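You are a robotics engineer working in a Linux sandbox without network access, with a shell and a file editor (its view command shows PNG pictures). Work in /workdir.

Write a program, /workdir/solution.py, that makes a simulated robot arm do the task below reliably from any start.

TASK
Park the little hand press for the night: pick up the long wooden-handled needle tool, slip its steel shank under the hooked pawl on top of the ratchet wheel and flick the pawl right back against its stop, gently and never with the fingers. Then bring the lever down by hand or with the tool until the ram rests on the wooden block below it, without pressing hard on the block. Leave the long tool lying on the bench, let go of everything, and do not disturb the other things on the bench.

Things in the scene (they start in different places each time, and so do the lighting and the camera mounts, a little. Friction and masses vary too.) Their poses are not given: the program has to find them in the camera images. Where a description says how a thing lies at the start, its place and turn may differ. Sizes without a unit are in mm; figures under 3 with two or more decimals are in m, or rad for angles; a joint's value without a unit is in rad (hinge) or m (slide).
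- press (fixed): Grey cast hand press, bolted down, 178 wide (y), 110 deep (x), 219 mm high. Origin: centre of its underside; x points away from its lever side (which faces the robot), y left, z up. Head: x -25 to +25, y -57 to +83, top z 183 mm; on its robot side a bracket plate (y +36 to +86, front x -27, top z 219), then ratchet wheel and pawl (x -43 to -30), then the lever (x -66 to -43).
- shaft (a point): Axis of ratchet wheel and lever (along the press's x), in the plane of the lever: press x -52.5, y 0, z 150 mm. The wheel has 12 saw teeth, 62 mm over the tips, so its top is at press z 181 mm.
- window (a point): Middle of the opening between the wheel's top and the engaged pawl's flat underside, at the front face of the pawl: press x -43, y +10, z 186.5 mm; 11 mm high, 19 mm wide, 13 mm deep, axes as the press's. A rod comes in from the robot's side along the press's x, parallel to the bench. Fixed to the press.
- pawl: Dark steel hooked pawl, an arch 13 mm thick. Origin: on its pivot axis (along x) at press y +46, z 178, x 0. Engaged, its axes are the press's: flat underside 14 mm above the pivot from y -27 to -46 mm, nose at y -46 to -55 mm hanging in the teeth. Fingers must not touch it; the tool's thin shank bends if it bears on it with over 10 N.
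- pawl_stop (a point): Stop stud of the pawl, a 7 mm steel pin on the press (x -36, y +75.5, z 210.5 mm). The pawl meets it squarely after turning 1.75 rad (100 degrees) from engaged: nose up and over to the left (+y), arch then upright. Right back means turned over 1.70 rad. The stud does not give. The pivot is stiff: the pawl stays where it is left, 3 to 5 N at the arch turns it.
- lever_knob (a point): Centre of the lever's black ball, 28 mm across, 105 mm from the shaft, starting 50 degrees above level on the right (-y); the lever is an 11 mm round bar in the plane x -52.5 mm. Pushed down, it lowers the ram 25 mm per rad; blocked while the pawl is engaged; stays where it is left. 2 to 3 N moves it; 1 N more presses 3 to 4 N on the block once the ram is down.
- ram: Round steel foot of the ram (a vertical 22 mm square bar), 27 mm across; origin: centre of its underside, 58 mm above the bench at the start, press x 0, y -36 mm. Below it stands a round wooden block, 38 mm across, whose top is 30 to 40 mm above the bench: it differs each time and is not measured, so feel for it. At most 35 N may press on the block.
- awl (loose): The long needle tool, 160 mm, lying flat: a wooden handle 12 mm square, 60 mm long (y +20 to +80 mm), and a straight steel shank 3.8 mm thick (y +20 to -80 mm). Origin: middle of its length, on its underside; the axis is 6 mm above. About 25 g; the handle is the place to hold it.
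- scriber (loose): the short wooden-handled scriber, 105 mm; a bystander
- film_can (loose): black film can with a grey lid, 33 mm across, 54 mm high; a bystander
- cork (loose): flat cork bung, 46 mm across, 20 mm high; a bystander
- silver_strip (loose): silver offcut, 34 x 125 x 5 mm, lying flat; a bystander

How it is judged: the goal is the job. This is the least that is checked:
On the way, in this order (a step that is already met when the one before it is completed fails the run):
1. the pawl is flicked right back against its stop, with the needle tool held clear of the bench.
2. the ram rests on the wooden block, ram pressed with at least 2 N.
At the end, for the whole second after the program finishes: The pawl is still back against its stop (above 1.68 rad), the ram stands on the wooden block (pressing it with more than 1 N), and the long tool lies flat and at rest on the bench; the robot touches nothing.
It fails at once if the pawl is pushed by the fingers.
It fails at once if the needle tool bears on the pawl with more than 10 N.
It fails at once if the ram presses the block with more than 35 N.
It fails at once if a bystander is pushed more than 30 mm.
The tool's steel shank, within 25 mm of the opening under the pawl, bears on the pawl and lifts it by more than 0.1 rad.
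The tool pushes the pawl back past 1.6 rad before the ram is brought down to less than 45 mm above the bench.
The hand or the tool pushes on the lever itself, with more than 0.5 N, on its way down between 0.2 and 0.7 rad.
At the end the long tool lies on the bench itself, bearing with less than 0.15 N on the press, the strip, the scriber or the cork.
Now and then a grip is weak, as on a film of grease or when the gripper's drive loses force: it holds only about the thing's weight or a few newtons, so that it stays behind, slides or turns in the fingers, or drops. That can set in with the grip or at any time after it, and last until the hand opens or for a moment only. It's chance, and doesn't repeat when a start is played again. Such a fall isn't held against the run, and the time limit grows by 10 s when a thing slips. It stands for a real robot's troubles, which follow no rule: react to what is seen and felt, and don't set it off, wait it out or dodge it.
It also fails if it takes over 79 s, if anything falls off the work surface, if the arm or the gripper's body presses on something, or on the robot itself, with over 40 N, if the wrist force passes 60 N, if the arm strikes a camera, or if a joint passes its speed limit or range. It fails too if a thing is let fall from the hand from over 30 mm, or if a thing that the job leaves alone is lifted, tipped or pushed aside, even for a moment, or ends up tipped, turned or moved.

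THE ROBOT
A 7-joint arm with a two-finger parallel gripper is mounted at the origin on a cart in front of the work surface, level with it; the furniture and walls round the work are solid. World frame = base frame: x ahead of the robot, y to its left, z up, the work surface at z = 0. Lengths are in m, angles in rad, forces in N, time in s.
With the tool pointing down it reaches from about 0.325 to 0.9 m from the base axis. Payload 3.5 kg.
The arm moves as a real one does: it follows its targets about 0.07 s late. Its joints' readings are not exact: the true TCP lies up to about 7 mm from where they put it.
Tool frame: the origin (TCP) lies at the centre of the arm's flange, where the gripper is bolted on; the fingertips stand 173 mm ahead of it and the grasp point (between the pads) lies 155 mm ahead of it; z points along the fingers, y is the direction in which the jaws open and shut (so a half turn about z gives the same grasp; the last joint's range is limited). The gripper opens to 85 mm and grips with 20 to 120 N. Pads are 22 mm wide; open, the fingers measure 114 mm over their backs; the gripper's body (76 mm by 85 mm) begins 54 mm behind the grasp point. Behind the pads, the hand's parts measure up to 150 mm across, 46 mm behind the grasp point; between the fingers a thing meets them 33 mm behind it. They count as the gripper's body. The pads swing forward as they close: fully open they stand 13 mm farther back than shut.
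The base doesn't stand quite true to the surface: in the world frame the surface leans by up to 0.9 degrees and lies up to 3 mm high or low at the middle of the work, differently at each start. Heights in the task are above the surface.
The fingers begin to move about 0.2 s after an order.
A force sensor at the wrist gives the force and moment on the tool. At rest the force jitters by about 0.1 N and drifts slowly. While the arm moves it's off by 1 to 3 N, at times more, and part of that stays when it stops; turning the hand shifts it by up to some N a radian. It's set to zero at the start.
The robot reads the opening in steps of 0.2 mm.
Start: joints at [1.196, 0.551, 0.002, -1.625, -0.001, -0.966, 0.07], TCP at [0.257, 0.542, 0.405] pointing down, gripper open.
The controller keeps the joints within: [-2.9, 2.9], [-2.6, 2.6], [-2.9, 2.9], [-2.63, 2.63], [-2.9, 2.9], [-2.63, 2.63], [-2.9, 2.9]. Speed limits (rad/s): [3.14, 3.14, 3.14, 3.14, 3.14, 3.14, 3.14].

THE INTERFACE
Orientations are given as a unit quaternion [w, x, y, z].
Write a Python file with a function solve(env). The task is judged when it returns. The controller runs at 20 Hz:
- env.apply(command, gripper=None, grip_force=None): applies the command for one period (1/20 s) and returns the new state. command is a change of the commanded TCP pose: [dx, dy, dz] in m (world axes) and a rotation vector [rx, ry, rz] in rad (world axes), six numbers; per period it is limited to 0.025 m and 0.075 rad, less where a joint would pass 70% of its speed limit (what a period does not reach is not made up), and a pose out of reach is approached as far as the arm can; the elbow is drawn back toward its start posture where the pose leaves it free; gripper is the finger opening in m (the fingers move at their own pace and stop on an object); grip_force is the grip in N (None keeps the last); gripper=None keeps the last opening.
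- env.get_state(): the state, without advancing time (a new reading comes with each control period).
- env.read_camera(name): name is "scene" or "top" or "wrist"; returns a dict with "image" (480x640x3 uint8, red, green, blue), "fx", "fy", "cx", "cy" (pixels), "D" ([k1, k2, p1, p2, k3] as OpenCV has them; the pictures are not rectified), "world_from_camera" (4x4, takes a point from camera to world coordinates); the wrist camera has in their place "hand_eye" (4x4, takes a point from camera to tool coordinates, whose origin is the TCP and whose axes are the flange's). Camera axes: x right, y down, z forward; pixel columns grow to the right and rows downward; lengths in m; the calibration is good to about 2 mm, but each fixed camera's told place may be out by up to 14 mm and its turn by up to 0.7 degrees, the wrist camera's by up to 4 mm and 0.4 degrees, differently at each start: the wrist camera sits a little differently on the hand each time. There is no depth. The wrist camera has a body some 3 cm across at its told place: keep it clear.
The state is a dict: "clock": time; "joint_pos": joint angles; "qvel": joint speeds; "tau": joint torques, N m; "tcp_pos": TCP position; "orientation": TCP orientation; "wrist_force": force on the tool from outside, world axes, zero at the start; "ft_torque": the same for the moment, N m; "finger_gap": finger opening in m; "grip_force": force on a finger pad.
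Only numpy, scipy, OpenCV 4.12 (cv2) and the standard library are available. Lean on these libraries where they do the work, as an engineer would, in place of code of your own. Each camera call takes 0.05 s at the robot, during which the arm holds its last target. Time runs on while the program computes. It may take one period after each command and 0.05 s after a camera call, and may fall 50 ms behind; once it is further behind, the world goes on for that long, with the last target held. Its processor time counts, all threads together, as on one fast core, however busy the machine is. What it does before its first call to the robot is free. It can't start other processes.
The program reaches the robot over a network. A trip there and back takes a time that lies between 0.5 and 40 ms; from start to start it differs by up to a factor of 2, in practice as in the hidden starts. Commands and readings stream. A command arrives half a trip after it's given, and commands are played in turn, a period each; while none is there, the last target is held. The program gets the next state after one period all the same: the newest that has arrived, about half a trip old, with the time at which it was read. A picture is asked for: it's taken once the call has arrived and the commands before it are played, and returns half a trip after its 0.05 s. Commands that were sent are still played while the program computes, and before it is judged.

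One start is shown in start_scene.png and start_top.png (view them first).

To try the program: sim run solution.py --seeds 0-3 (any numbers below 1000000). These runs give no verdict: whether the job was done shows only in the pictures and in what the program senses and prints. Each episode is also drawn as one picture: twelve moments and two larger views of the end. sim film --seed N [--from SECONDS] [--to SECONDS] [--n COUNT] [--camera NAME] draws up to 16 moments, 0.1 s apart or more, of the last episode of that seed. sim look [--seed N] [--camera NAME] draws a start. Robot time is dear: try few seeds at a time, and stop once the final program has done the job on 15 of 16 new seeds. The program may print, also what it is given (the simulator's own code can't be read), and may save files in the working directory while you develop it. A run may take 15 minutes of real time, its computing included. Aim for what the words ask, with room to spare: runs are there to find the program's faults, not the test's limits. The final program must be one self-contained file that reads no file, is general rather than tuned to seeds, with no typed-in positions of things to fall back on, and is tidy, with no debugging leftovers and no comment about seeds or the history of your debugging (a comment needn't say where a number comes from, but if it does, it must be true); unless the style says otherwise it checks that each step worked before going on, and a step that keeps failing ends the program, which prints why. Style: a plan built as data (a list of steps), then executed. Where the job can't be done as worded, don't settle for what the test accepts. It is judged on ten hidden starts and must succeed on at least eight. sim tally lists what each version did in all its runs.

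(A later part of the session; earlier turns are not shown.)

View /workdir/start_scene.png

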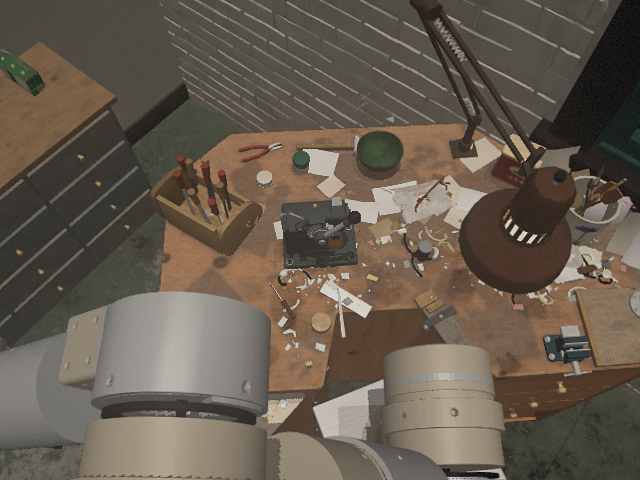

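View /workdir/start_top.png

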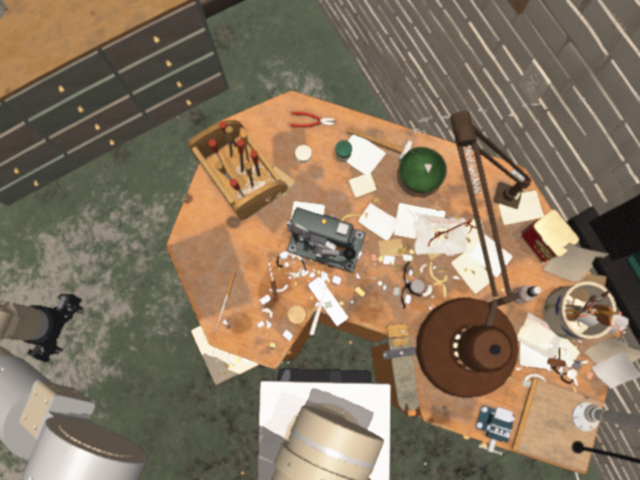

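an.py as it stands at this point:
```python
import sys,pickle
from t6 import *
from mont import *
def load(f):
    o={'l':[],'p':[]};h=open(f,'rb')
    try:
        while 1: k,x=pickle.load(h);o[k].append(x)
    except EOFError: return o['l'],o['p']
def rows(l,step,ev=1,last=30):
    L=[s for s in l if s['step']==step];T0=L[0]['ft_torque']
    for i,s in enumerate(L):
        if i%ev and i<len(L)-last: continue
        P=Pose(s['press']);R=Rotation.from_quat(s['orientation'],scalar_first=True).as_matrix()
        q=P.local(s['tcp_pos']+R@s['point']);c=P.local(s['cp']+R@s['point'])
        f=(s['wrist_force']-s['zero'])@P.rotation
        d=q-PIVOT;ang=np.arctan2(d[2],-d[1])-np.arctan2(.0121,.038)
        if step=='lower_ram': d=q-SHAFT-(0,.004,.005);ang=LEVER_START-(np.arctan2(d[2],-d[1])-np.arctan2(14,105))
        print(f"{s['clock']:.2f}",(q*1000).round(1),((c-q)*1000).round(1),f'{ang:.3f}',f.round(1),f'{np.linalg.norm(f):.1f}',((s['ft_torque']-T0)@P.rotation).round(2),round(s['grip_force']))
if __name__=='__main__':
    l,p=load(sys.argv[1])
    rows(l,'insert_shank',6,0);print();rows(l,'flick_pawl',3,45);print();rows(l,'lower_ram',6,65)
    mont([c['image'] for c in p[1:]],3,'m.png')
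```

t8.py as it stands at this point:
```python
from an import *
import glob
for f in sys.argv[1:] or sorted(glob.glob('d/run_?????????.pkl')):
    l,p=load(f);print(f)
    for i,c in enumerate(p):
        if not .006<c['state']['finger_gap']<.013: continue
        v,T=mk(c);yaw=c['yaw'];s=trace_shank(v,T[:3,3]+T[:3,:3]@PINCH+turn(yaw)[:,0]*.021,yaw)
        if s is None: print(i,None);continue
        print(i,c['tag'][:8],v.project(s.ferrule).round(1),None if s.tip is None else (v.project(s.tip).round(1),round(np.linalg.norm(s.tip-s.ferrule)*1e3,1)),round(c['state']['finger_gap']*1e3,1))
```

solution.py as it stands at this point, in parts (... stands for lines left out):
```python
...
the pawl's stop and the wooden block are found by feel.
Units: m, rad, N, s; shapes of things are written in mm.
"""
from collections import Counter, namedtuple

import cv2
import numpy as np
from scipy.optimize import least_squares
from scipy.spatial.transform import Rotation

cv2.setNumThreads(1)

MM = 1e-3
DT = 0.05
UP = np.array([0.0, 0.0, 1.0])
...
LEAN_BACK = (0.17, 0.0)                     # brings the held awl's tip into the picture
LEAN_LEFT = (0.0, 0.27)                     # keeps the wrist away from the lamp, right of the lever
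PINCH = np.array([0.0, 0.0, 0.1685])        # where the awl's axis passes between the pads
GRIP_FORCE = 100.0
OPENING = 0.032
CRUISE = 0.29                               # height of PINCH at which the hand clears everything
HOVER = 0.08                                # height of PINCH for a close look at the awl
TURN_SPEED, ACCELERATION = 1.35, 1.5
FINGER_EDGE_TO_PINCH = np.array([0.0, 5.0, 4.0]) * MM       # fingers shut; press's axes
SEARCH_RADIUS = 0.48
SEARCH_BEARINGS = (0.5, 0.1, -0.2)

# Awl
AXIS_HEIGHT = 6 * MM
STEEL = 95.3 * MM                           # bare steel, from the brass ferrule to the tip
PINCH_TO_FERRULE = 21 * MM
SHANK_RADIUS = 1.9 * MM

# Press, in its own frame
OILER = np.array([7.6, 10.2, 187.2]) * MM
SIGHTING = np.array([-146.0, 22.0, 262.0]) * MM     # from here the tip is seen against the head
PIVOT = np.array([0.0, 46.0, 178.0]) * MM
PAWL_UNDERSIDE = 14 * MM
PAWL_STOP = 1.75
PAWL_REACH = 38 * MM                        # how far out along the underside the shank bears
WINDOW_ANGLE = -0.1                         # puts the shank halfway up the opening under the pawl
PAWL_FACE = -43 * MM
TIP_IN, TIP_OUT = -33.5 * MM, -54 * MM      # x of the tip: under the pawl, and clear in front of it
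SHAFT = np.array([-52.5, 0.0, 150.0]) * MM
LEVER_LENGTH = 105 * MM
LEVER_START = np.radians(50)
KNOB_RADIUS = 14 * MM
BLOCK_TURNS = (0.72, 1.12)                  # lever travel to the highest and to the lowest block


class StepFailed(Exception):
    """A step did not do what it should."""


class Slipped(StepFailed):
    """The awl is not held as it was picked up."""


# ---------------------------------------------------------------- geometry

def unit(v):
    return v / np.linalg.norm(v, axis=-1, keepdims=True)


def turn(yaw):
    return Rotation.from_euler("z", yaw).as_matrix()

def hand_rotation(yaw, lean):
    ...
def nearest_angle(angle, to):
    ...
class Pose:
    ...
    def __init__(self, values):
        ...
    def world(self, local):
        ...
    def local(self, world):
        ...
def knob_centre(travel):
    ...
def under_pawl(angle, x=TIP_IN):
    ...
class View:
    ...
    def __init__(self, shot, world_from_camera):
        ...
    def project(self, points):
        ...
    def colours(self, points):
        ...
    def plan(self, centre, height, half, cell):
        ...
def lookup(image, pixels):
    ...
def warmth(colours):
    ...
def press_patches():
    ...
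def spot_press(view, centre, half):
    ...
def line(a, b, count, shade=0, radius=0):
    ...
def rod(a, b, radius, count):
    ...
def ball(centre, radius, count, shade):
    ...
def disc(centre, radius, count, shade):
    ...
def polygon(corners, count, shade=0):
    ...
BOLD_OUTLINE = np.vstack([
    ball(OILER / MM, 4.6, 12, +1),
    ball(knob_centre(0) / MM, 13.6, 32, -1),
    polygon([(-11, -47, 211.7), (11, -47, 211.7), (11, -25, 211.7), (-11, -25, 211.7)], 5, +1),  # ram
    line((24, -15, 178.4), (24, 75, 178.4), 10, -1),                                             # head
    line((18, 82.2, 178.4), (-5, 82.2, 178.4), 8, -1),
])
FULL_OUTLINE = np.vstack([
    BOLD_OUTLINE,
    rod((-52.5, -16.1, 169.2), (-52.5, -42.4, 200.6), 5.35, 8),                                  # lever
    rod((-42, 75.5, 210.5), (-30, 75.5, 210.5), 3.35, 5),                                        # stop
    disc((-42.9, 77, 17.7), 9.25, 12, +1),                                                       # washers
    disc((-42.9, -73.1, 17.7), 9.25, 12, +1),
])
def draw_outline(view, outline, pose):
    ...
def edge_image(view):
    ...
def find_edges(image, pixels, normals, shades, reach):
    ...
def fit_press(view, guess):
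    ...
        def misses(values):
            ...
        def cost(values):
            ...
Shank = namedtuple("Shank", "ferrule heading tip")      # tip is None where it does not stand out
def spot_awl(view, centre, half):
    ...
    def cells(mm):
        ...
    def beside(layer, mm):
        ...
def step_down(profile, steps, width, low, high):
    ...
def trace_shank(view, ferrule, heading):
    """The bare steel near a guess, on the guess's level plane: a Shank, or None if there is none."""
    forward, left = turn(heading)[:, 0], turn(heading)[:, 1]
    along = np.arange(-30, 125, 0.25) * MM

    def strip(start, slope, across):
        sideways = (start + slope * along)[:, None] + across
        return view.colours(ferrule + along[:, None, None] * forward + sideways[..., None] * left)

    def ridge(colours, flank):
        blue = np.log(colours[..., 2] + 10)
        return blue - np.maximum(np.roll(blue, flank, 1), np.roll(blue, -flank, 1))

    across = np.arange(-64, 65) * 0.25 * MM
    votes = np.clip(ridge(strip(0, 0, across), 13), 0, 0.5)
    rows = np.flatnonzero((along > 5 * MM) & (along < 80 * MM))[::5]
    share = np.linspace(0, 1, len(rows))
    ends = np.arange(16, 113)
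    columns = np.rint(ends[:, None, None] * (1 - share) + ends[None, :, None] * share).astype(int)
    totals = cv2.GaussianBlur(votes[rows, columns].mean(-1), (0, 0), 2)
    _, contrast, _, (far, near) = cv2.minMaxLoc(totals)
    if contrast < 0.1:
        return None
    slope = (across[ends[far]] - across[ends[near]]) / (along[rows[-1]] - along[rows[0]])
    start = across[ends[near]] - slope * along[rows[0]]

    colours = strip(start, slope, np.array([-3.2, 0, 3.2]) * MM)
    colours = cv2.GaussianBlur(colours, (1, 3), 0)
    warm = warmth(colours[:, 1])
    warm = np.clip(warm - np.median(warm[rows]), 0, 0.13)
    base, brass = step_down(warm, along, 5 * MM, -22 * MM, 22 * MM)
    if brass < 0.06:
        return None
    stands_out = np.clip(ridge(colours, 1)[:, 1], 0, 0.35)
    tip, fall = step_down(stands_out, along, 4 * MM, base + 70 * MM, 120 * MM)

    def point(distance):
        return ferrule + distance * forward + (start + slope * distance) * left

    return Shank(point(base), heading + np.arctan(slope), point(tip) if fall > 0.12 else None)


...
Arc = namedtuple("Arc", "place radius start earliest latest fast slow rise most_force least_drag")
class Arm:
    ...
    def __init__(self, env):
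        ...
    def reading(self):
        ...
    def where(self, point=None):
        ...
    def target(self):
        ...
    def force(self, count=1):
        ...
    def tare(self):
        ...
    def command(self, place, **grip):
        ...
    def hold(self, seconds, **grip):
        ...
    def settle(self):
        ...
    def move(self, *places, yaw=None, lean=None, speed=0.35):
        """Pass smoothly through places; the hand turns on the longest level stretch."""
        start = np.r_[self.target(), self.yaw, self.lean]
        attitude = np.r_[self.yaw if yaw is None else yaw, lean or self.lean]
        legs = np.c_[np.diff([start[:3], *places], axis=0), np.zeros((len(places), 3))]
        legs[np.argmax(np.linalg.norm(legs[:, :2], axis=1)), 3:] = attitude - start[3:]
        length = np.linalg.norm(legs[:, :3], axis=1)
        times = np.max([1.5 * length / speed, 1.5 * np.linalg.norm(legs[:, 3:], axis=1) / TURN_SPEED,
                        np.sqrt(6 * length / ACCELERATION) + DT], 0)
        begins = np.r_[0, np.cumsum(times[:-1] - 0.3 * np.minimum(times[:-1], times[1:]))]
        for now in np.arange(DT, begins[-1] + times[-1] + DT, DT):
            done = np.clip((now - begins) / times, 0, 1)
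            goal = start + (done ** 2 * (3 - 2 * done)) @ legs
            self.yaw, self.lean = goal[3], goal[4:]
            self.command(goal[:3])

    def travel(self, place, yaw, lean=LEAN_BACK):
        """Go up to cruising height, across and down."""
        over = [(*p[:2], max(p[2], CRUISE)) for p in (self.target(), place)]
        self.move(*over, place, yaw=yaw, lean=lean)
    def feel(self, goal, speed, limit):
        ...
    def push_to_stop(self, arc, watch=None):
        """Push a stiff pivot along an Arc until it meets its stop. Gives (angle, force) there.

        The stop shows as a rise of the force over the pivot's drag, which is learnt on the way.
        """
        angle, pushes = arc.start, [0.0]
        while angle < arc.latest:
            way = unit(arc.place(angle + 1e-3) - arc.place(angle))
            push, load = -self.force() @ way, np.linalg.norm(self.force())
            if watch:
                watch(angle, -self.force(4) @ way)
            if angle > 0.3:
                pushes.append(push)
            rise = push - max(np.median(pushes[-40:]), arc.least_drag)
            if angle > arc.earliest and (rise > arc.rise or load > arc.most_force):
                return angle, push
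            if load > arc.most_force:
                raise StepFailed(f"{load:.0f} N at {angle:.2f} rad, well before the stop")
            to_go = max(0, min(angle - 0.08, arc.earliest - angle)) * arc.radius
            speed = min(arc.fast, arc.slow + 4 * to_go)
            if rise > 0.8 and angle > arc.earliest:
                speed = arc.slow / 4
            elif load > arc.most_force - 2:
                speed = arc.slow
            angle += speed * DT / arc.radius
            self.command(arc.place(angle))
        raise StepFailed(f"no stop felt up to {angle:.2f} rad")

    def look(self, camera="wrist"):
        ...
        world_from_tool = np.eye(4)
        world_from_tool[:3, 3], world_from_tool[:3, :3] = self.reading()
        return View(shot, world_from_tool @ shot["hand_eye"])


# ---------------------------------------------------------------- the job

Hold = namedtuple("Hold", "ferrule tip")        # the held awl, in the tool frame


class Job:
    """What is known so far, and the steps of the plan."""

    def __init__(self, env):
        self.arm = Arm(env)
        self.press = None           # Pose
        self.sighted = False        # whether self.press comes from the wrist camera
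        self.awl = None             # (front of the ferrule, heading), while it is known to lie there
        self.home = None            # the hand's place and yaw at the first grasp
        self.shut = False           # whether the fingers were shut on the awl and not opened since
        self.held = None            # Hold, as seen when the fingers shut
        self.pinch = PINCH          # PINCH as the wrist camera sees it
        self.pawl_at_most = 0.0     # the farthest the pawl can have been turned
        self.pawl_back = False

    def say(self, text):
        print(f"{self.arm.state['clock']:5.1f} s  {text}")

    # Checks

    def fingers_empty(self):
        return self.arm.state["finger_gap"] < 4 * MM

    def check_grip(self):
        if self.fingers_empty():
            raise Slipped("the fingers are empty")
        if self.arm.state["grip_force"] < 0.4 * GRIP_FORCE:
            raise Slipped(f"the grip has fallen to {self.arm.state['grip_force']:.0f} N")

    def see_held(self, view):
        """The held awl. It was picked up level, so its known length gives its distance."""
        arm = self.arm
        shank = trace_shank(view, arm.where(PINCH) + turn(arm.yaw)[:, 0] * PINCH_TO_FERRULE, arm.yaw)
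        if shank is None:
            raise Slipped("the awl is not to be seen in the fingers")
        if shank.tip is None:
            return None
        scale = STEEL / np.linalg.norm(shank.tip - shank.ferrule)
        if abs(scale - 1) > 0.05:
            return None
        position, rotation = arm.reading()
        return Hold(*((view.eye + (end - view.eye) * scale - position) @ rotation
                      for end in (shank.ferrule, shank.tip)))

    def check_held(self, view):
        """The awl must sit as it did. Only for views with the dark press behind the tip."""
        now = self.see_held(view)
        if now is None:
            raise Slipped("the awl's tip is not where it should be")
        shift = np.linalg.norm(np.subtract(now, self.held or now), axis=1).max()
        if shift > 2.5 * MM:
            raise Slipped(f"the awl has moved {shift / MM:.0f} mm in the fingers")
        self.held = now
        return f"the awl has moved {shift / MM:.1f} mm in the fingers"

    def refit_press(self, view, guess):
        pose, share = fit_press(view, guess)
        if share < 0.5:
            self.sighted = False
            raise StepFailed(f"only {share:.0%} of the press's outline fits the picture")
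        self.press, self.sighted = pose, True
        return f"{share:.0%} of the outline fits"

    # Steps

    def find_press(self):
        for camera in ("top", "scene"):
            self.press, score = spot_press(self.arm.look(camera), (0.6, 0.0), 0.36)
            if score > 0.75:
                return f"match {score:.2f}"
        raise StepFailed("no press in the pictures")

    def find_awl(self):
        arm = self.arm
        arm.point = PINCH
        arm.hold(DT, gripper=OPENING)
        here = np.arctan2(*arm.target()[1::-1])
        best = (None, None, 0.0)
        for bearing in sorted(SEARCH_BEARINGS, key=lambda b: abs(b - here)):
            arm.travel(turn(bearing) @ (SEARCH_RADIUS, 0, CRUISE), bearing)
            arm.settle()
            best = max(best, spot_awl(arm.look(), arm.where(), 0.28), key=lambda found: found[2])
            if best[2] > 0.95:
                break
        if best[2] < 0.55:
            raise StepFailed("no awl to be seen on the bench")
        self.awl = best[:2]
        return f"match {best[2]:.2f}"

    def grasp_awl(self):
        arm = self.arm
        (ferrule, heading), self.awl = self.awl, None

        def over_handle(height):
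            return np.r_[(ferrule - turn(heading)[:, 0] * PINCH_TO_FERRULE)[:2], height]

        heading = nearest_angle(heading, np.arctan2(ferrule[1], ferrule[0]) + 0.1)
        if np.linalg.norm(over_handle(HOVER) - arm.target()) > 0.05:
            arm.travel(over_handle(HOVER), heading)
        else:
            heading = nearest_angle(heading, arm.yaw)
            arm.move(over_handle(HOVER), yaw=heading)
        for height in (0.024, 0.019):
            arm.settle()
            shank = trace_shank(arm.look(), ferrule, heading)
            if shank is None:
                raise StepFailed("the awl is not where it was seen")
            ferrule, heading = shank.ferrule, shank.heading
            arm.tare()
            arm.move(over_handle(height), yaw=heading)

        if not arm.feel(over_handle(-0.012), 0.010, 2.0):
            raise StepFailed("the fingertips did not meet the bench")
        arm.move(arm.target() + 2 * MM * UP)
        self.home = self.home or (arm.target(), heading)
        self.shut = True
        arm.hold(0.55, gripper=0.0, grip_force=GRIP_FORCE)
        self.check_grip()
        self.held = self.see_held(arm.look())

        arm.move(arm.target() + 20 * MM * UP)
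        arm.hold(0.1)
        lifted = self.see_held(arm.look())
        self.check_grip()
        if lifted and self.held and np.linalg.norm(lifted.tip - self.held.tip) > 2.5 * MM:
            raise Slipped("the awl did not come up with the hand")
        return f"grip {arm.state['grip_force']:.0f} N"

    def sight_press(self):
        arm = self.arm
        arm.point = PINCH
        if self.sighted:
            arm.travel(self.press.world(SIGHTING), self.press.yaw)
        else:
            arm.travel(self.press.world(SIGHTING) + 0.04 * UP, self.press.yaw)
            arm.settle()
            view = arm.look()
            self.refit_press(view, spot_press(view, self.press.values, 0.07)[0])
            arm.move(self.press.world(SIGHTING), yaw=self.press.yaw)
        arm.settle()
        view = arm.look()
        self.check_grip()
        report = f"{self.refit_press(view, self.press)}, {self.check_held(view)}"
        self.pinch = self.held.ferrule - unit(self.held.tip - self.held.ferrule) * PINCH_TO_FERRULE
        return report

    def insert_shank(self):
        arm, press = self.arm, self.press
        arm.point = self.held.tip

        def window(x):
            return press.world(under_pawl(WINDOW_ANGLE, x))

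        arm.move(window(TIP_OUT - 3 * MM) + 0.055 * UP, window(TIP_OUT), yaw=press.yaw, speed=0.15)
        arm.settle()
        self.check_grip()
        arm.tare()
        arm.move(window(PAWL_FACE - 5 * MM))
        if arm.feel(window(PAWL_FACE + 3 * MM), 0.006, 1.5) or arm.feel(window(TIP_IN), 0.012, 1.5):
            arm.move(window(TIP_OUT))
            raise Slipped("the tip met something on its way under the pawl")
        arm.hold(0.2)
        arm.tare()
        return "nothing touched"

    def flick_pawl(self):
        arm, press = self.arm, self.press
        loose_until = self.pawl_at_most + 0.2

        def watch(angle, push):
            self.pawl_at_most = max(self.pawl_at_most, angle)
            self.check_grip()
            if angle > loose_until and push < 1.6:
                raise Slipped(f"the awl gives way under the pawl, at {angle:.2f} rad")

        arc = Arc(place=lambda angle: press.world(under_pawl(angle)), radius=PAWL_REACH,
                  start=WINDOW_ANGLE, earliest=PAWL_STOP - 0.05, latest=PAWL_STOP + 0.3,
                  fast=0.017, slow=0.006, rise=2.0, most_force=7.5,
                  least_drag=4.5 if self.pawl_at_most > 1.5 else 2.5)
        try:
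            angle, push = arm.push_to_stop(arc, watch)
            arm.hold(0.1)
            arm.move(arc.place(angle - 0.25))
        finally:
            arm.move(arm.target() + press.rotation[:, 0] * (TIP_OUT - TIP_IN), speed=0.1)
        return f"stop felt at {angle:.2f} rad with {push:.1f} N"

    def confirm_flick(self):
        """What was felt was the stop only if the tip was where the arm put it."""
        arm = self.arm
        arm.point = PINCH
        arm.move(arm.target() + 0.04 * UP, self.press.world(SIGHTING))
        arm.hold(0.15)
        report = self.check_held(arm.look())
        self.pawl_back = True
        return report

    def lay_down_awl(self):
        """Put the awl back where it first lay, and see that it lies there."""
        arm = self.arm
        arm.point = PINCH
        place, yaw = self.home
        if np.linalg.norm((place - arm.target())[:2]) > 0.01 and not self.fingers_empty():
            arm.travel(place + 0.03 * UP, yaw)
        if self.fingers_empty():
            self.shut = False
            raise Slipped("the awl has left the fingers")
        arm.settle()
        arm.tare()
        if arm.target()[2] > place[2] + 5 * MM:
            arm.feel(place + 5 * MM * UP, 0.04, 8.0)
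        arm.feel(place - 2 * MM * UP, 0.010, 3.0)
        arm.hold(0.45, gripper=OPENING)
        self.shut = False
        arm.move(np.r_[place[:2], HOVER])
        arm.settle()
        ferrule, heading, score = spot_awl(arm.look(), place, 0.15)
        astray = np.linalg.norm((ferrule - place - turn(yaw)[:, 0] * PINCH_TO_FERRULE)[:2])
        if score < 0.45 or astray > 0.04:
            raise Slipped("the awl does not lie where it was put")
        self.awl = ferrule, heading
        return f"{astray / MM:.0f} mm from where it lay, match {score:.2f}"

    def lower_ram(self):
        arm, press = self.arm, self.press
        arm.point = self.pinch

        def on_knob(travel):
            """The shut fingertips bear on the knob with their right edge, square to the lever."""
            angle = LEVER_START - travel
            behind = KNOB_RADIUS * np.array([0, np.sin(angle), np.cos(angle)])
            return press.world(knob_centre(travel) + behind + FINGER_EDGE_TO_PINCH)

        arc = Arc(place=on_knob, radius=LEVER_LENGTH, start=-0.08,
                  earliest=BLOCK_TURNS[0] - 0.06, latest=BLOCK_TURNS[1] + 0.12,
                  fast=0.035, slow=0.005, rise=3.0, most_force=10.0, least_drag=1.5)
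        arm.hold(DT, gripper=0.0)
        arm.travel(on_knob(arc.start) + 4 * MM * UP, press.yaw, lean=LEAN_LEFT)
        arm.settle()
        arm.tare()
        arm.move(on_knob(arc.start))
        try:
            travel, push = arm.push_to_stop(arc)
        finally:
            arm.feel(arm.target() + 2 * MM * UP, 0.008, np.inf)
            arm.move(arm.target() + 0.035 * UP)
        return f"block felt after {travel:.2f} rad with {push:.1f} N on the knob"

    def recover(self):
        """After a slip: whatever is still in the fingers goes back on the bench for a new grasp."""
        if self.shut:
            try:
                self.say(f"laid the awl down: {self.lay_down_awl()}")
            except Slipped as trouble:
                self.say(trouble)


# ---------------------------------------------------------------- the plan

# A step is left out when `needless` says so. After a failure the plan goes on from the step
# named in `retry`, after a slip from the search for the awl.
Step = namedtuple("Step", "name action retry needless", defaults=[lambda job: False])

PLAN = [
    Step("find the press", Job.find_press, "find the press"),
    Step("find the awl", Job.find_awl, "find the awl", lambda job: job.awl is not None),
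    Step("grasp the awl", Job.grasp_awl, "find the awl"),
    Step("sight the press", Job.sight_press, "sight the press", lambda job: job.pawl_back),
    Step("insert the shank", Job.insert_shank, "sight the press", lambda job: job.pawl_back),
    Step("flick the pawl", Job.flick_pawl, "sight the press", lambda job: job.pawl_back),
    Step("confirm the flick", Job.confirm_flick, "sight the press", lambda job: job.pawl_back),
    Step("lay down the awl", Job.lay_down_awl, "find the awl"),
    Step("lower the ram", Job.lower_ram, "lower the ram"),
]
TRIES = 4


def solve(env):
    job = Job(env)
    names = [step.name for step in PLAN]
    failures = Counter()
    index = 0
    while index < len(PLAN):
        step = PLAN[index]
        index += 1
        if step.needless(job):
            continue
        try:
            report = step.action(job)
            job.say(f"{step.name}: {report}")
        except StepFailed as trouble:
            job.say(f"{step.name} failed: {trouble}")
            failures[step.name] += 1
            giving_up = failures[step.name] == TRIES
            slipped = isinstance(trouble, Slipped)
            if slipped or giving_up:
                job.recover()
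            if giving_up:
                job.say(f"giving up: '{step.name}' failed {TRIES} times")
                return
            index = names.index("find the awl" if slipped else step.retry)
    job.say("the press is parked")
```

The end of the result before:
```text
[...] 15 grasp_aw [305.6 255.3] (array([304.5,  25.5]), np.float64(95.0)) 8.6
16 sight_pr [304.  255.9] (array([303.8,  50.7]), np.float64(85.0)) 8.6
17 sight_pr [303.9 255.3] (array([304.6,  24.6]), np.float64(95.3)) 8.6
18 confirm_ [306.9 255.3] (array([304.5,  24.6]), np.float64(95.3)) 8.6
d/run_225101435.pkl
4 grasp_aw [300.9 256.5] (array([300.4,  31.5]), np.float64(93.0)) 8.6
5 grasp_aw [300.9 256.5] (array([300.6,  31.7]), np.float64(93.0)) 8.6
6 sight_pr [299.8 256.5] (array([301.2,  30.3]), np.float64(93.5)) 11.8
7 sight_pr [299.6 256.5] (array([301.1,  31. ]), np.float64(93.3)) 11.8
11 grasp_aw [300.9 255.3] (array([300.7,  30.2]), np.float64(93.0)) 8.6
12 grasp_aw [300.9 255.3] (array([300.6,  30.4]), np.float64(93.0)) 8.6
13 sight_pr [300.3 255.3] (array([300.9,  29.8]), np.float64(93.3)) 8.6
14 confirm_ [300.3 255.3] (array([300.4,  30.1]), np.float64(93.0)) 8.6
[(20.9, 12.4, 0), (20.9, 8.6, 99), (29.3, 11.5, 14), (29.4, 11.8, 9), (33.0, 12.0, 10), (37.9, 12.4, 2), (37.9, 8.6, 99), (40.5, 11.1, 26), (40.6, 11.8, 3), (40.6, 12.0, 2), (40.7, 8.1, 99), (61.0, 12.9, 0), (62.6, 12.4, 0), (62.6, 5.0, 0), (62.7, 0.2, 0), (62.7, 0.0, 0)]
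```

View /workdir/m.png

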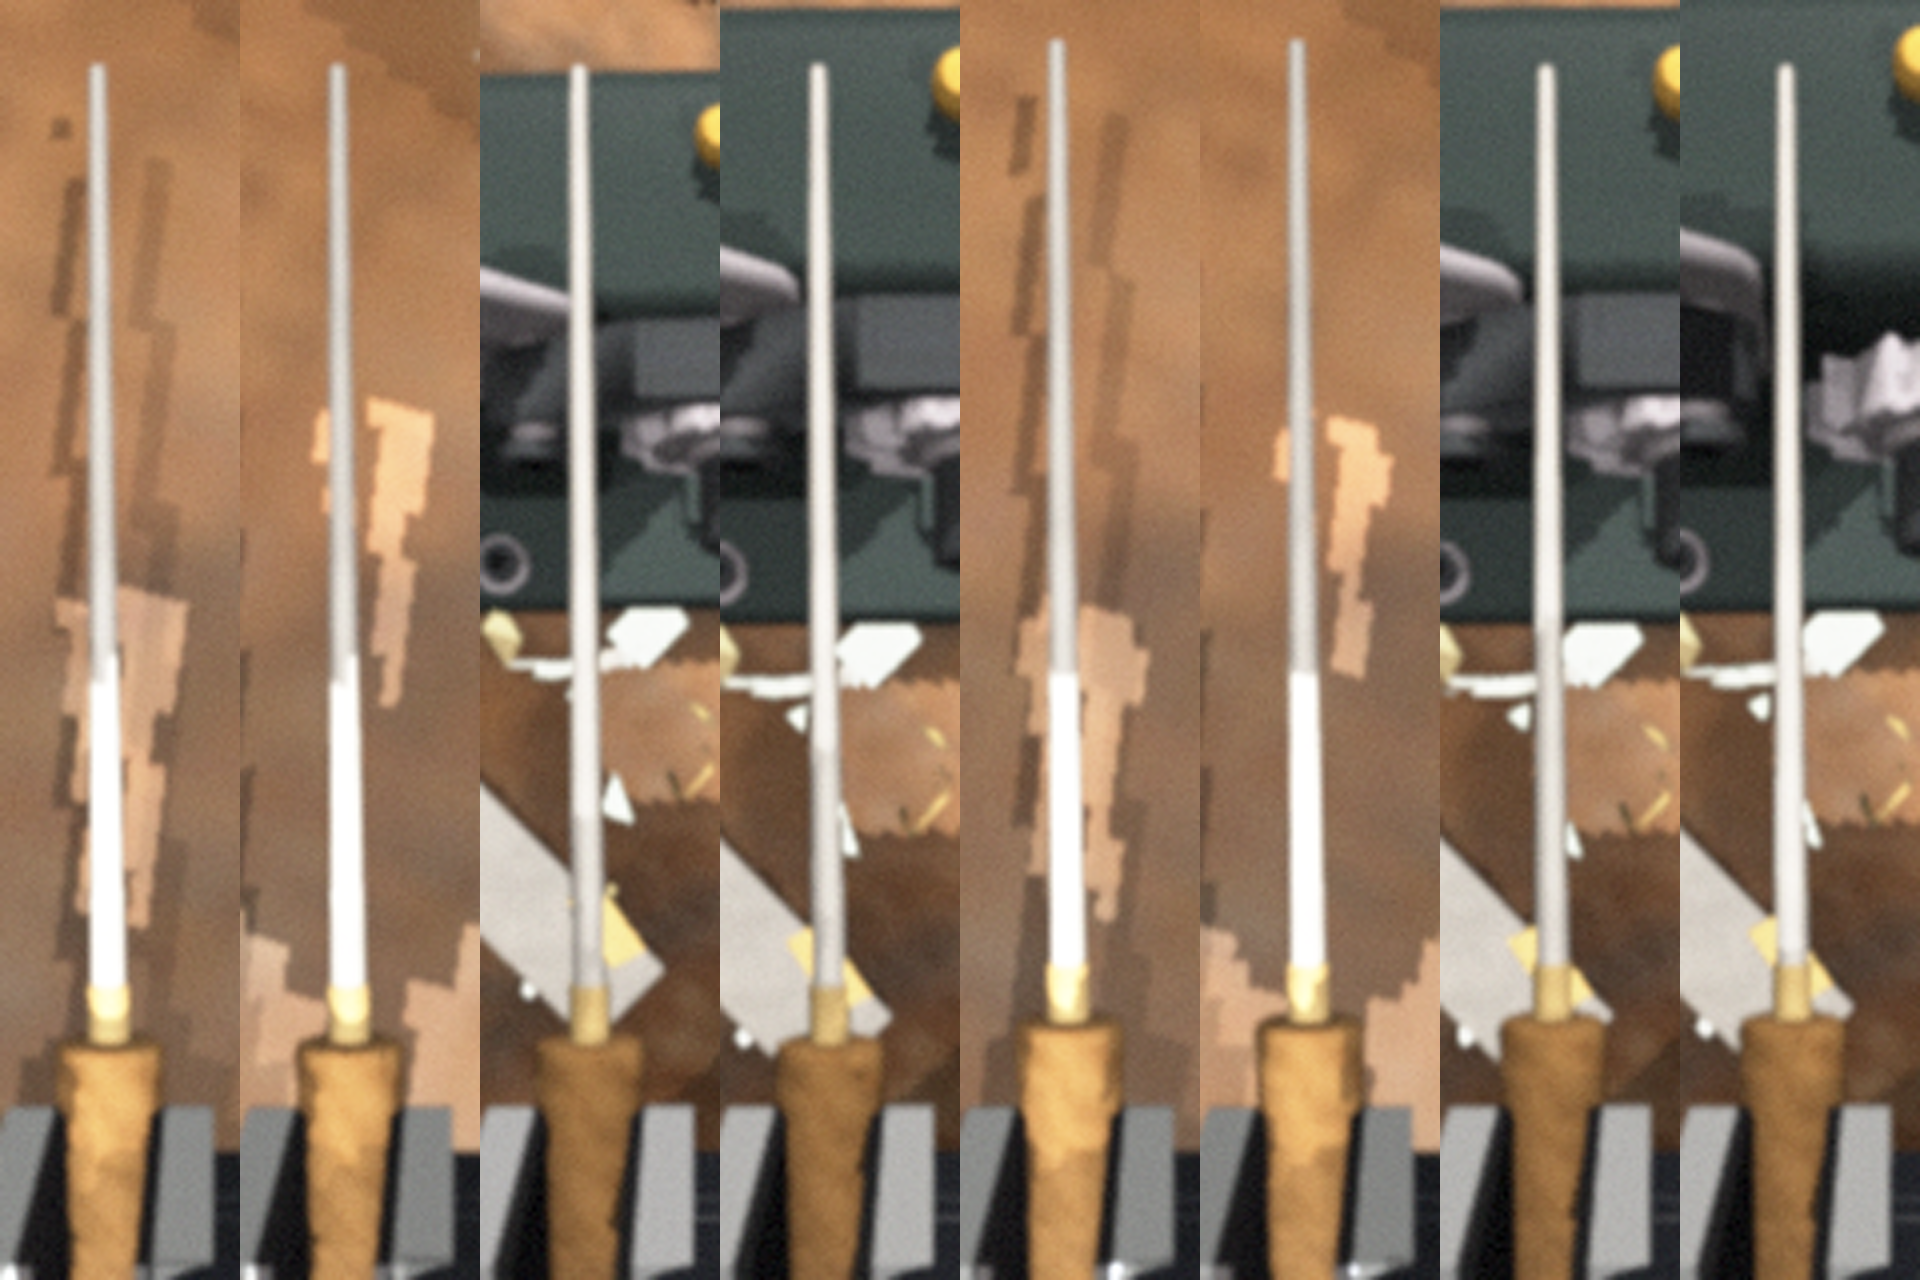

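```bash
cd /workdir; cp solution.py v1.py; python3 - <<'E'
s=open('solution.py').read()
def R(a,b):
    global s
    assert s.count(a)==1,(s.count(a),a)
    s=s.replace(a,b)
def B(a,b,new):
    global s
    i=s.index(a);j=s.index(b,i) if b else len(s)
    s=s[:i]+new+s[j:]
R('from scipy.optimize','from scipy.ndimage import uniform_filter1d\nfrom scipy.optimize')
B('TURN_SPEED, ACC','# Awl','''TURN_SPEED = 1.4
RAMP = 7                                    # periods to get up to speed
FINGER_EDGE_TO_PINCH = np.array([0.0, 5.0, 4.0]) * MM       # fingers shut, leaning left; press's axes
SEARCH_HEIGHT = 0.35
SEARCH_PATTERN = [(0.42, 0.55), (0.37, 0.1), (0.42, -0.2), (0.52, 0.35)]    # radius, bearing
LAST_CALL = 72.0                            # too late to start fetching a fallen awl

''')
R("SIGHTING = np","OVERLOOK = np.array([-166.0, 22.0, 302.0]) * MM     # here the awl is clear, however it hangs\nSIGHTING = np")
R('''class Slipped(StepFailed):
    """The awl is not held as it was picked up."""
''','''class Slipped(StepFailed):
    """The awl is not held well enough to go on."""


class Hopeless(StepFailed):
    """A failure that another try cannot mend."""
''')
B("    colours = strip(start, slope, np.array","    def point(distance)",'''    colours = cv2.GaussianBlur(strip(start, slope, np.array([-3.2, -1.2, 0, 1.2, 3.2]) * MM), (1, 3), 0)
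    warm = warmth(colours[:, 1:4]).mean(1)
    warm = np.clip(warm - np.median(warm[rows[:len(rows) // 2]]), 0, 0.07)
    base, brass = step_down(warm, along, 5 * MM, -22 * MM, 22 * MM)
    if brass < 0.035:
        return None
    stands_out = np.clip(ridge(colours[:, ::2], 1)[:, 1], 0, 0.3)
    end = along[np.argmax(np.cumsum((stands_out - 0.12) * (along > base)))]
    tip, fall = step_down(stands_out, along, 2 * MM, end - 6 * MM, end + 2 * MM)

''')
B("        start = np.r_[self.target(), self.yaw","    def feel",'''        start = np.r_[self.target(), self.yaw, self.lean]
        attitude = np.r_[self.yaw if yaw is None else yaw, lean or self.lean]
        legs = np.c_[np.diff([start[:3], *places], axis=0), np.zeros((len(places), 3))]
        legs[np.argmax(np.linalg.norm(legs[:, :2], axis=1)), 3:] = attitude - start[3:]
        times = np.maximum(np.linalg.norm(legs[:, :3], axis=1) / speed,
                           np.linalg.norm(legs[:, 3:], axis=1) / TURN_SPEED) + 1e-6
        clock = np.arange(1 - RAMP // 2, np.ceil(times.sum() / DT) + RAMP // 2 + 1) * DT
        done = np.clip((clock[:, None] - (np.cumsum(times) - times)) / times, 0, 1)
        for goal in start + uniform_filter1d(done, RAMP, axis=0, mode="nearest") @ legs:
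            self.yaw, self.lean = goal[3], goal[4:]
            self.command(goal[:3])

    def travel(self, *places, yaw, lean=LEAN_BACK, leave=()):
        """Go up to cruising height (through leave, if given), across, and down through places."""
        first = leave or [np.maximum(self.target(), (-np.inf, -np.inf, CRUISE))]
        self.move(*first, np.maximum(places[0], (-np.inf, -np.inf, CRUISE)), *places, yaw=yaw, lean=lean)

''')
B("            to_go = max(0, min","            if rise > 0.8",'''            braking = arc.slow + 4 * max(0, arc.earliest - angle) * arc.radius
            speed = min(braking, arc.fast if angle > 0.08 else 0.012)
''')
B("Hold = namedtuple",None,'''Hold = namedtuple("Hold", "ferrule tip")        # the held awl, in the tool frame


class Job:
    """What is known so far, and the steps of the plan."""

    def __init__(self, env):
        self.arm = Arm(env)
        self.press = None           # Pose
        self.sighted = False        # whether self.press comes from the wrist camera
        self.awl = None             # (front of the ferrule, heading), while it is known to lie there
        self.home = None            # the hand's place and yaw at the first grasp
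        self.shut = False           # whether the fingers were shut on the awl and not opened since
        self.held = None            # Hold, as last seen
        self.pinch = PINCH          # PINCH as the wrist camera sees it
        self.pawl_at_most = 0.0     # the farthest the pawl can have been turned
        self.awl_put_away = False

    def say(self, text):
        print(f"{self.arm.state['clock']:5.1f} s  {text}")

    # Checks

    def fingers_empty(self):
        return self.arm.state["finger_gap"] < 4 * MM

    def check_grip(self, if_weak=Slipped):
        if self.fingers_empty():
            raise Slipped("the fingers are empty")
        if self.arm.state["grip_force"] < 0.4 * GRIP_FORCE:
            raise if_weak(f"the grip has fallen to {self.arm.state['grip_force']:.0f} N")

    def trace_held(self, view):
        """The held shank and its seeming length as a share of the true one (0 if not seen)."""
        arm = self.arm
        shank = trace_shank(view, arm.where(PINCH) + turn(arm.yaw)[:, 0] * PINCH_TO_FERRULE, arm.yaw)
        if shank is None or shank.tip is None:
            return shank, 0.0
        return shank, np.linalg.norm(shank.tip - shank.ferrule) / STEEL

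    def see_held(self, view):
        """A Hold, if the awl is seen about level in the fingers: its length gives its distance."""
        shank, share = self.trace_held(view)
        if abs(share - 1) > 0.055:
            return None
        position, rotation = self.arm.reading()
        return Hold(*((view.eye + (end - view.eye) / share - position) @ rotation
                      for end in (shank.ferrule, shank.tip)))

    def check_held(self, view):
        """The awl must sit much as it did. For views with the dark press behind the tip."""
        now = self.see_held(view)
        if now is None:
            raise Slipped("the awl's tip is not where it should be")
        shift = np.linalg.norm(now.tip - (self.held or now).tip)
        if shift > 4 * MM:
            raise Slipped(f"the tip has moved {shift / MM:.0f} mm")
        self.held = now
        return f"the tip has moved {shift / MM:.1f} mm"

    def refit_press(self, view, guess):
        pose, share = fit_press(view, guess)
        self.sighted = share > 0.5
        if not self.sighted:
            raise StepFailed(f"only {share:.0%} of the press's outline fits the picture")
        self.press = pose
        return f"{share:.0%} of the outline fits"

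    def check_room(self, place, heading):
        """Hand and wrist camera must stay clear of the press when the hand goes down to place."""
        hand = np.array([(60, 0, 0), (35, 45, 0), (35, -45, 0), (-70, 35, 0), (-70, -35, 0)]) * MM
        x, y, _ = self.press.local(place + hand @ turn(heading).T).T
        if np.any((x > -75 * MM) & (x < 60 * MM) & (abs(y) < 90 * MM)):
            raise Hopeless("the awl lies too close to the press for the hand")

    # Steps

    def find_press(self):
        for camera in ("top", "scene"):
            self.press, score = spot_press(self.arm.look(camera), (0.6, 0.0), 0.36)
            if score > 0.75:
                return f"match {score:.2f}"
        raise StepFailed("no press in the pictures")

    def find_awl(self):
        """Search from above. A doubtful match must show at the same place from a second viewpoint."""
        arm = self.arm
        arm.point = PINCH
        arm.hold(DT, gripper=0.085)

        def look_from(place, centre, half):
            arm.travel(place, yaw=np.arctan2(place[1], place[0]))
            arm.settle()
            return spot_awl(arm.look(), centre, half)

        places = [turn(bearing) @ (radius, 0, SEARCH_HEIGHT) for radius, bearing in SEARCH_PATTERN]
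        for place in sorted(places, key=lambda p: np.linalg.norm(p - arm.target())):
            ferrule, heading, score = look_from(place, place * (1 + 0.09 / np.hypot(*place[:2])), 0.27)
            if 0.5 < score < 1.0:
                first, above = ferrule, np.r_[ferrule[:2] - 0.07 * unit(ferrule[:2]), CRUISE]
                if np.linalg.norm(above - place) > 0.3 or above[1] < -0.13:
                    continue
                ferrule, heading, score = look_from(above, first, 0.18)
                score *= score > 1.0 or np.linalg.norm(ferrule - first) < 0.015
            if score > 0.55:
                self.awl = ferrule, heading
                return f"match {score:.2f}"
        raise StepFailed("no awl to be seen on the bench")

    def grasp_awl(self):
        arm = self.arm
        arm.point = PINCH
        (ferrule, heading), self.awl = self.awl, None

        def over_handle(height):
            offset = turn(heading) @ (PINCH_TO_FERRULE, -self.pinch[1], 0)
            return np.r_[(ferrule - offset)[:2], height]

        self.check_room(over_handle(0), heading)
        arm.hold(DT, gripper=OPENING)
        if np.linalg.norm(over_handle(HOVER) - arm.target()) > 0.05:
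            heading = nearest_angle(heading, np.arctan2(ferrule[1], ferrule[0]) + 0.1)
            arm.travel(over_handle(HOVER), yaw=heading)
        else:
            heading = nearest_angle(heading, arm.yaw)
            arm.move(over_handle(HOVER), yaw=heading)
        for height in (0.028, 0.019):
            arm.settle()
            shank = trace_shank(arm.look(), ferrule, heading)
            if shank is None:
                raise StepFailed("the awl is not where it was seen")
            ferrule, heading = shank.ferrule, shank.heading
            arm.tare()
            arm.move(over_handle(height), yaw=heading)

        if not arm.feel(over_handle(-0.012), 0.010, 2.0):
            raise StepFailed("the fingertips did not meet the bench")
        arm.move(arm.target() + 2 * MM * UP)
        self.home = self.home or (arm.target(), heading)
        self.shut = True
        arm.hold(0.5, gripper=0.0, grip_force=GRIP_FORCE)
        self.check_grip()
        lying = self.see_held(arm.look())

        for _ in range(2):      # something white behind the tip can hide it at one height
            arm.move(arm.target() + 25 * MM * UP)
            arm.hold(0.1)
            lifted = self.see_held(arm.look())
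            self.check_grip()
            if lifted or not lying:
                break
        else:
            raise Slipped("the tip did not come up with the hand")
        agree = lying and lifted and np.linalg.norm(lifted.tip - lying.tip) < 1.5 * MM
        self.held = lifted if agree else None
        return f"grip {arm.state['grip_force']:.0f} N"

    def sight_press(self):
        arm = self.arm
        arm.point = PINCH
        if self.sighted:
            arm.travel(self.press.world(OVERLOOK), self.press.world(SIGHTING), yaw=self.press.yaw)
        else:
            arm.travel(self.press.world(OVERLOOK), yaw=self.press.yaw)
            arm.settle()
            view = arm.look()
            self.refit_press(view, spot_press(view, self.press.values, 0.07)[0])
            self.check_grip()
            arm.move(self.press.world(SIGHTING), yaw=self.press.yaw)
        arm.settle()
        view = arm.look()
        self.check_grip()
        report = f"{self.check_held(view)}, {self.refit_press(view, self.press)}"
        self.pinch = self.held.ferrule - unit(self.held.tip - self.held.ferrule) * PINCH_TO_FERRULE
        return report

    def insert_shank(self):
        arm, press = self.arm, self.press
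        arm.point = self.held.tip

        def window(x):
            return press.world(under_pawl(WINDOW_ANGLE, x))

        arm.move(window(TIP_OUT - 3 * MM) + 0.05 * UP, window(TIP_OUT), yaw=press.yaw, speed=0.15)
        arm.settle()
        self.check_grip(StepFailed)
        arm.tare()
        arm.move(window(PAWL_FACE - 4 * MM))
        if arm.feel(window(PAWL_FACE + 3 * MM), 0.006, 1.5) or arm.feel(window(TIP_IN), 0.012, 1.5):
            arm.move(window(TIP_OUT))
            raise Slipped("the tip met something on its way under the pawl")
        arm.hold(0.2)
        arm.tare()
        return "nothing touched"

    def flick_pawl(self):
        arm, press = self.arm, self.press
        loose_until = self.pawl_at_most + 0.2

        def watch(angle, push):
            self.pawl_at_most = max(self.pawl_at_most, angle)
            self.check_grip(StepFailed)
            if angle > loose_until and push < 1.6:
                raise Slipped(f"the awl gives way under the pawl, at {angle:.2f} rad")

        arc = Arc(place=lambda angle: press.world(under_pawl(angle)), radius=PAWL_REACH,
                  start=WINDOW_ANGLE, earliest=PAWL_STOP - 0.05, latest=PAWL_STOP + 0.3,
                  fast=0.017, slow=0.006, rise=2.0, most_force=7.5,
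                  least_drag=4.5 if self.pawl_at_most > 1.5 else 2.5)
        try:
            angle, push = arm.push_to_stop(arc, watch)
            arm.hold(0.1)
            arm.move(arc.place(angle - 0.25))
        finally:
            arm.move(arm.target() + press.rotation[:, 0] * (TIP_OUT - TIP_IN), speed=0.1)
        return f"stop felt at {angle:.2f} rad with {push:.1f} N"

    def confirm_flick(self):
        """What was felt was the stop only if the tip was where the arm put it."""
        arm = self.arm
        arm.point = PINCH
        arm.move(arm.target() + 0.045 * UP, self.press.world(SIGHTING), speed=0.2)
        arm.hold(0.15)
        return self.check_held(arm.look())

    def lay_down_awl(self):
        """Put the awl back where it first lay, and see that it lies there."""
        arm = self.arm
        arm.point = PINCH
        place, yaw = self.home
        forward = turn(yaw)[:, 0]
        if not self.fingers_empty() and np.linalg.norm((place - arm.target())[:2]) > 0.02:
            at_press = arm.target()[2] > 0.15
            arm.travel(place + 0.13 * UP, yaw=yaw, leave=[
                np.maximum(arm.target(), (-np.inf, -np.inf, 0.24)), self.press.world(OVERLOOK)] * int(at_press))
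            arm.settle()
            share = self.trace_held(arm.look())[1]
            arm.tare()
            if share > 0.9:
                arm.move(place + 0.02 * UP, speed=0.25)
            elif not self.fingers_empty():
                # The tip hangs: loosen the grip, so that the bench can turn the awl level.
                arm.hold(DT, grip_force=20.0)
                if share < 0.6:
                    arm.move(arm.target() + 0.07 * forward)
                if arm.feel(place + 0.02 * UP, 0.07, 15.0):
                    raise StepFailed("the awl is stuck on its way down")
        if self.fingers_empty():
            self.shut = False
            raise Slipped("the awl has left the fingers")
        arm.move(place + 5 * MM * UP, speed=0.1)
        arm.tare()
        arm.feel(place - 2 * MM * UP, 0.010, 3.0)
        arm.hold(0.45, gripper=OPENING)
        self.shut = False
        arm.move(np.r_[place[:2], HOVER])
        arm.settle()
        ferrule, heading, score = spot_awl(arm.look(), place + 0.03 * forward, 0.14)
        astray = np.linalg.norm((ferrule - place - forward * PINCH_TO_FERRULE)[:2])
        if score < 0.45 or astray > 0.04:
            raise Slipped("the awl does not lie where it was put")
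        self.awl = ferrule, heading
        return f"{astray / MM:.0f} mm from where it lay, match {score:.2f}"

    def lower_ram(self):
        arm, press = self.arm, self.press
        arm.point = self.pinch

        def on_knob(travel):
            """The shut fingertips bear on the knob with their right edge, square to the lever."""
            angle = LEVER_START - travel
            behind = KNOB_RADIUS * np.array([0, np.sin(angle), np.cos(angle)])
            return press.world(knob_centre(travel) + behind + FINGER_EDGE_TO_PINCH)

        arc = Arc(place=on_knob, radius=LEVER_LENGTH, start=-0.06,
                  earliest=BLOCK_TURNS[0] - 0.06, latest=BLOCK_TURNS[1] + 0.12,
                  fast=0.04, slow=0.0055, rise=3.0, most_force=10.0, least_drag=1.5)
        arm.hold(DT, gripper=0.0, grip_force=GRIP_FORCE)
        arm.travel(on_knob(arc.start) + 6 * MM * UP, yaw=press.yaw, lean=LEAN_LEFT)
        arm.settle()
        arm.tare()
        arm.move(on_knob(arc.start))
        try:
            travel, push = arm.push_to_stop(arc)
        finally:
            arm.feel(arm.target() + 2 * MM * UP, 0.008, np.inf)
            arm.move(arm.target() + 0.035 * UP)
        return f"block felt after {travel:.2f} rad with {push:.1f} N on the knob"

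    def find_fallen_awl(self):
        if self.arm.state["clock"] > LAST_CALL:
            raise Hopeless("no time is left to fetch the fallen awl")
        return self.find_awl()

    def recover(self):
        """Whatever is still in the fingers goes back on the bench."""
        if self.shut:
            try:
                self.say(f"laid the awl down: {self.lay_down_awl()}")
            except StepFailed as trouble:
                self.say(trouble)


# ---------------------------------------------------------------- the plan

# After a failure the plan goes on from the step named in `retry`; after a slip the awl is laid
# down and it goes on from `after_slip`. A step is left out when `needless` says so.
Step = namedtuple("Step", "name action retry after_slip needless", defaults=[None, lambda job: False])


def awl_lies(job):
    return job.awl is not None


def awl_at_home(job):
    return awl_lies(job) and np.linalg.norm(job.awl[0] - job.home[0]) < 0.065


PLAN = [
    Step("find press", Job.find_press, "find press"),
    Step("find awl", Job.find_awl, "find awl", needless=awl_lies),
    Step("grasp awl", Job.grasp_awl, "find awl", "find awl"),
    Step("sight press", Job.sight_press, "sight press", "find awl"),
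    Step("insert shank", Job.insert_shank, "sight press", "find awl"),
    Step("flick pawl", Job.flick_pawl, "sight press", "find awl"),
    Step("confirm flick", Job.confirm_flick, "sight press", "find awl"),
    Step("lay down awl", Job.lay_down_awl, "lay down awl", "lower ram"),
    Step("lower ram", Job.lower_ram, "lower ram"),
    Step("find fallen awl", Job.find_fallen_awl, "find fallen awl", needless=awl_lies),
    Step("grasp fallen awl", Job.grasp_awl, "find fallen awl", "find fallen awl", awl_at_home),
    Step("put it back", Job.lay_down_awl, "put it back", "find fallen awl", awl_at_home),
]
TRIES = 4


def solve(env):
    job = Job(env)
    names = [step.name for step in PLAN]
    failures = Counter()
    index = 0
    while index < len(PLAN):
        step = PLAN[index]
        index += 1
        if step.needless(job):
            continue
        try:
            report = step.action(job)
            job.say(f"{step.name}: {report}")
        except StepFailed as trouble:
            job.say(f"{step.name} failed: {trouble}")
            failures[step.name] += 1
            if isinstance(trouble, Hopeless) or failures[step.name] == TRIES:
                job.recover()
                job.say(f"giving up at '{step.name}': {trouble}")
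                return
            if isinstance(trouble, Slipped):
                job.recover()
                index = names.index(step.after_slip)
            else:
                index = names.index(step.retry)
    job.say("the press is parked")
''')
R("        self.awl_put_away = False\n","")
open('solution.py','w').write(s)
E
python3 t8.py; cat > t9.py <<'E'
from an import *
import glob
for f in sorted(glob.glob('d/run_?????????.pkl')):
    l,p=load(f)
    q=np.array([np.abs(s['qvel']) for s in l]);i=q.max(1).argmax();print(f,l[i]['step'],l[i]['clock'],q[i].round(1),l[i]['joint_pos'].round(2))
    for i,c in enumerate(p):
        if c['tag'] in('find_awl','lay_down_awl','recover'):
            v,T=mk(c);r=spot_awl(v,T[:3,3]+(0.09,0.03,0),0.27);print(i,c['tag'],r)
E
python3 t9.py
```

```text
d/run_225101129.pkl
10 grasp_aw [296.9 256.5] (array([293.9,  24.5]), np.float64(96.0)) 8.6
11 grasp_aw [295.7 256.5] (array([293.4,  24.4]), np.float64(96.0)) 8.6
12 sight_pr [298.2 255.9] (array([292.9,  25.3]), np.float64(95.5)) 8.6
13 sight_pr [298.2 255.3] (array([293.9,  24.5]), np.float64(95.5)) 8.6
17 grasp_aw [296.8 251.3] (array([293.6,  18.4]), np.float64(96.3)) 8.6
18 grasp_aw [295.6 251.3] (array([293.9,  18.7]), np.float64(96.0)) 8.6
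19 sight_pr [298.6 250.1] (array([295.6,  24.6]), np.float64(93.3)) 8.1
20 confirm_ [297.9 249.6] (array([295.7,  24.6]), np.float64(92.8)) 8.1
d/run_225101256.pkl
4 grasp_aw [303.7 257.6] (array([306.4,  30.4]), np.float64(94.0)) 8.6
5 grasp_aw [303.7 257.1] (array([306.3,  29.7]), np.float64(94.0)) 8.6
6 sight_pr [307.4 257.1] (array([305.6,  29.8]), np.float64(94.0)) 8.6
7 sight_pr [306.8 256.5] (array([306. ,  29.3]), np.float64(94.0)) 8.6
8 confirm_ [306.2 257.1] (array([306.8,  30.1]), np.float64(93.8)) 8.6
d/run_225101389.pkl
4 grasp_aw [305.7 254.2] (array([304. ,  24.9]), np.float64(94.8)) 8.6
5 grasp_aw [305.6 254.2] (array([304.4,  13.3]), np.float64(99.5)) 8.6
9 grasp_aw [305.7 254.2] (array([304.9,  24.9]), np.float64(94.8)) 8.6
10 grasp_aw [305.6 254.2] (array([305.3,  14.5]), np.float64(99.0)) 8.6
14 grasp_aw [305.7 254.7] (array([304.2,  25.5]), np.float64(94.8)) 8.6
15 grasp_aw [305.6 254.7] (array([304.5,  25.5]), np.float64(94.7)) 8.6
16 sight_pr [304.  255.3] (array([303.8,  50.7]), np.float64(84.8)) 8.6
17 sight_pr [303.9 254.8] (array([304.6,  24.6]), np.float64(95.0)) 8.6
18 confirm_ [306.9 254.8] (array([304.5,  24.6]), np.float64(95.0)) 8.6
d/run_225101435.pkl
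4 grasp_aw [300.9 255.9] (array([300.4,  31.5]), np.float64(92.8)) 8.6
5 grasp_aw [300.9 255.9] (array([300.6,  31.7]), np.float64(92.8)) 8.6
6 sight_pr [299.8 255.9] (array([301.2,  30.3]), np.float64(93.3)) 11.8
7 sight_pr [299.6 255.9] (array([301.1,  31. ]), np.float64(93.0)) 11.8
11 grasp_aw [300.9 254.7] (array([300.7,  30.2]), np.float64(92.8)) 8.6
12 grasp_aw [300.9 254.7] (array([300.6,  30.4]), np.float64(92.8)) 8.6
13 sight_pr [300.3 254.2] (array([300.9,  29.8]), np.float64(92.8)) 8.6
14 confirm_ [300.3 254.2] (array([300.4,  30.1]), np.float64(92.5)) 8.6
d/run_225101129.pkl lower_ram 64.975 [0.1 0.1 0.4 0.  0.1 0.2 1.1] [ 0.49  0.29 -0.45 -1.95  0.23 -0.76 -1.51]
1 find_awl (array([0.3539, 0.2911, 0.006 ]), np.float64(3.246312408709453), 0.5531424283981323)
2 find_awl (array([0.35  , 0.2909, 0.006 ]), np.float64(3.2812189937493397), 0.64692223072052)
3 find_awl (array([0.5696, 0.2117, 0.006 ]), np.float64(0.03490658503988659), 0.636968731880188)
5 find_awl (array([0.3544, 0.2918, 0.006 ]), np.float64(3.246312408709453), 0.7753745913505554)
6 find_awl (array([0.3501, 0.2924, 0.006 ]), np.float64(3.316125578789226), 0.6087578535079956)
7 find_awl (array([0.568 , 0.2116, 0.006 ]), np.float64(0.03490658503988659), 0.6104898452758789)
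14 recover (array([0.3592, 0.2807, 0.006 ]), np.float64(3.2812189937493397), 1.5)
21 lay_down_awl (array([0.3562, 0.2803, 0.006 ]), np.float64(3.2812189937493397), 1.5)
d/run_225101256.pkl grasp_awl 3.4417 [0.7 0.  0.3 0.1 0.1 0.3 1.8] [ 0.46  0.26 -0.1  -1.93  0.19 -0.83 -0.86]
1 find_awl (array([0.4718, 0.1042, 0.006 ]), np.float64(2.0943951023931953), 1.1968873739242554)
9 lay_down_awl (array([0.4655, 0.1056, 0.006 ]), np.float64(2.0943951023931953), 1.1818889379501343)
d/run_225101389.pkl sight_press 22.9917 [0.9 0.3 0.  0.2 0.3 0.1 2.2] [ 0.37  0.18 -0.22 -2.07 -0.06 -0.75  0.49]
1 find_awl (array([0.4964, 0.183 , 0.006 ]), np.float64(5.270894341022875), 1.4779369831085205)
6 recover (array([0.4964, 0.1888, 0.006 ]), np.float64(5.270894341022875), 1.399798035621643)
11 recover (array([0.4974, 0.1903, 0.006 ]), np.float64(5.270894341022875), 1.3816003799438477)
19 lay_down_awl (array([0.4959, 0.1878, 0.006 ]), np.float64(5.270894341022875), 1.397892951965332)
d/run_225101435.pkl lay_down_awl 35.9083 [0.7 0.1 0.2 0.1 0.3 0.1 1.1] [ 0.46  0.16 -0.15 -2.09  0.1  -0.74 -0.33]
1 find_awl (array([0.434, 0.277, 0.006]), np.float64(0.5585053606381855), 1.499215841293335)
8 recover (array([0.43 , 0.28 , 0.006]), np.float64(0.5235987755982988), 1.4982514381408691)
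15 lay_down_awl (array([0.4304, 0.2798, 0.006 ]), np.float64(0.5235987755982988), 1.489306092262268)
```

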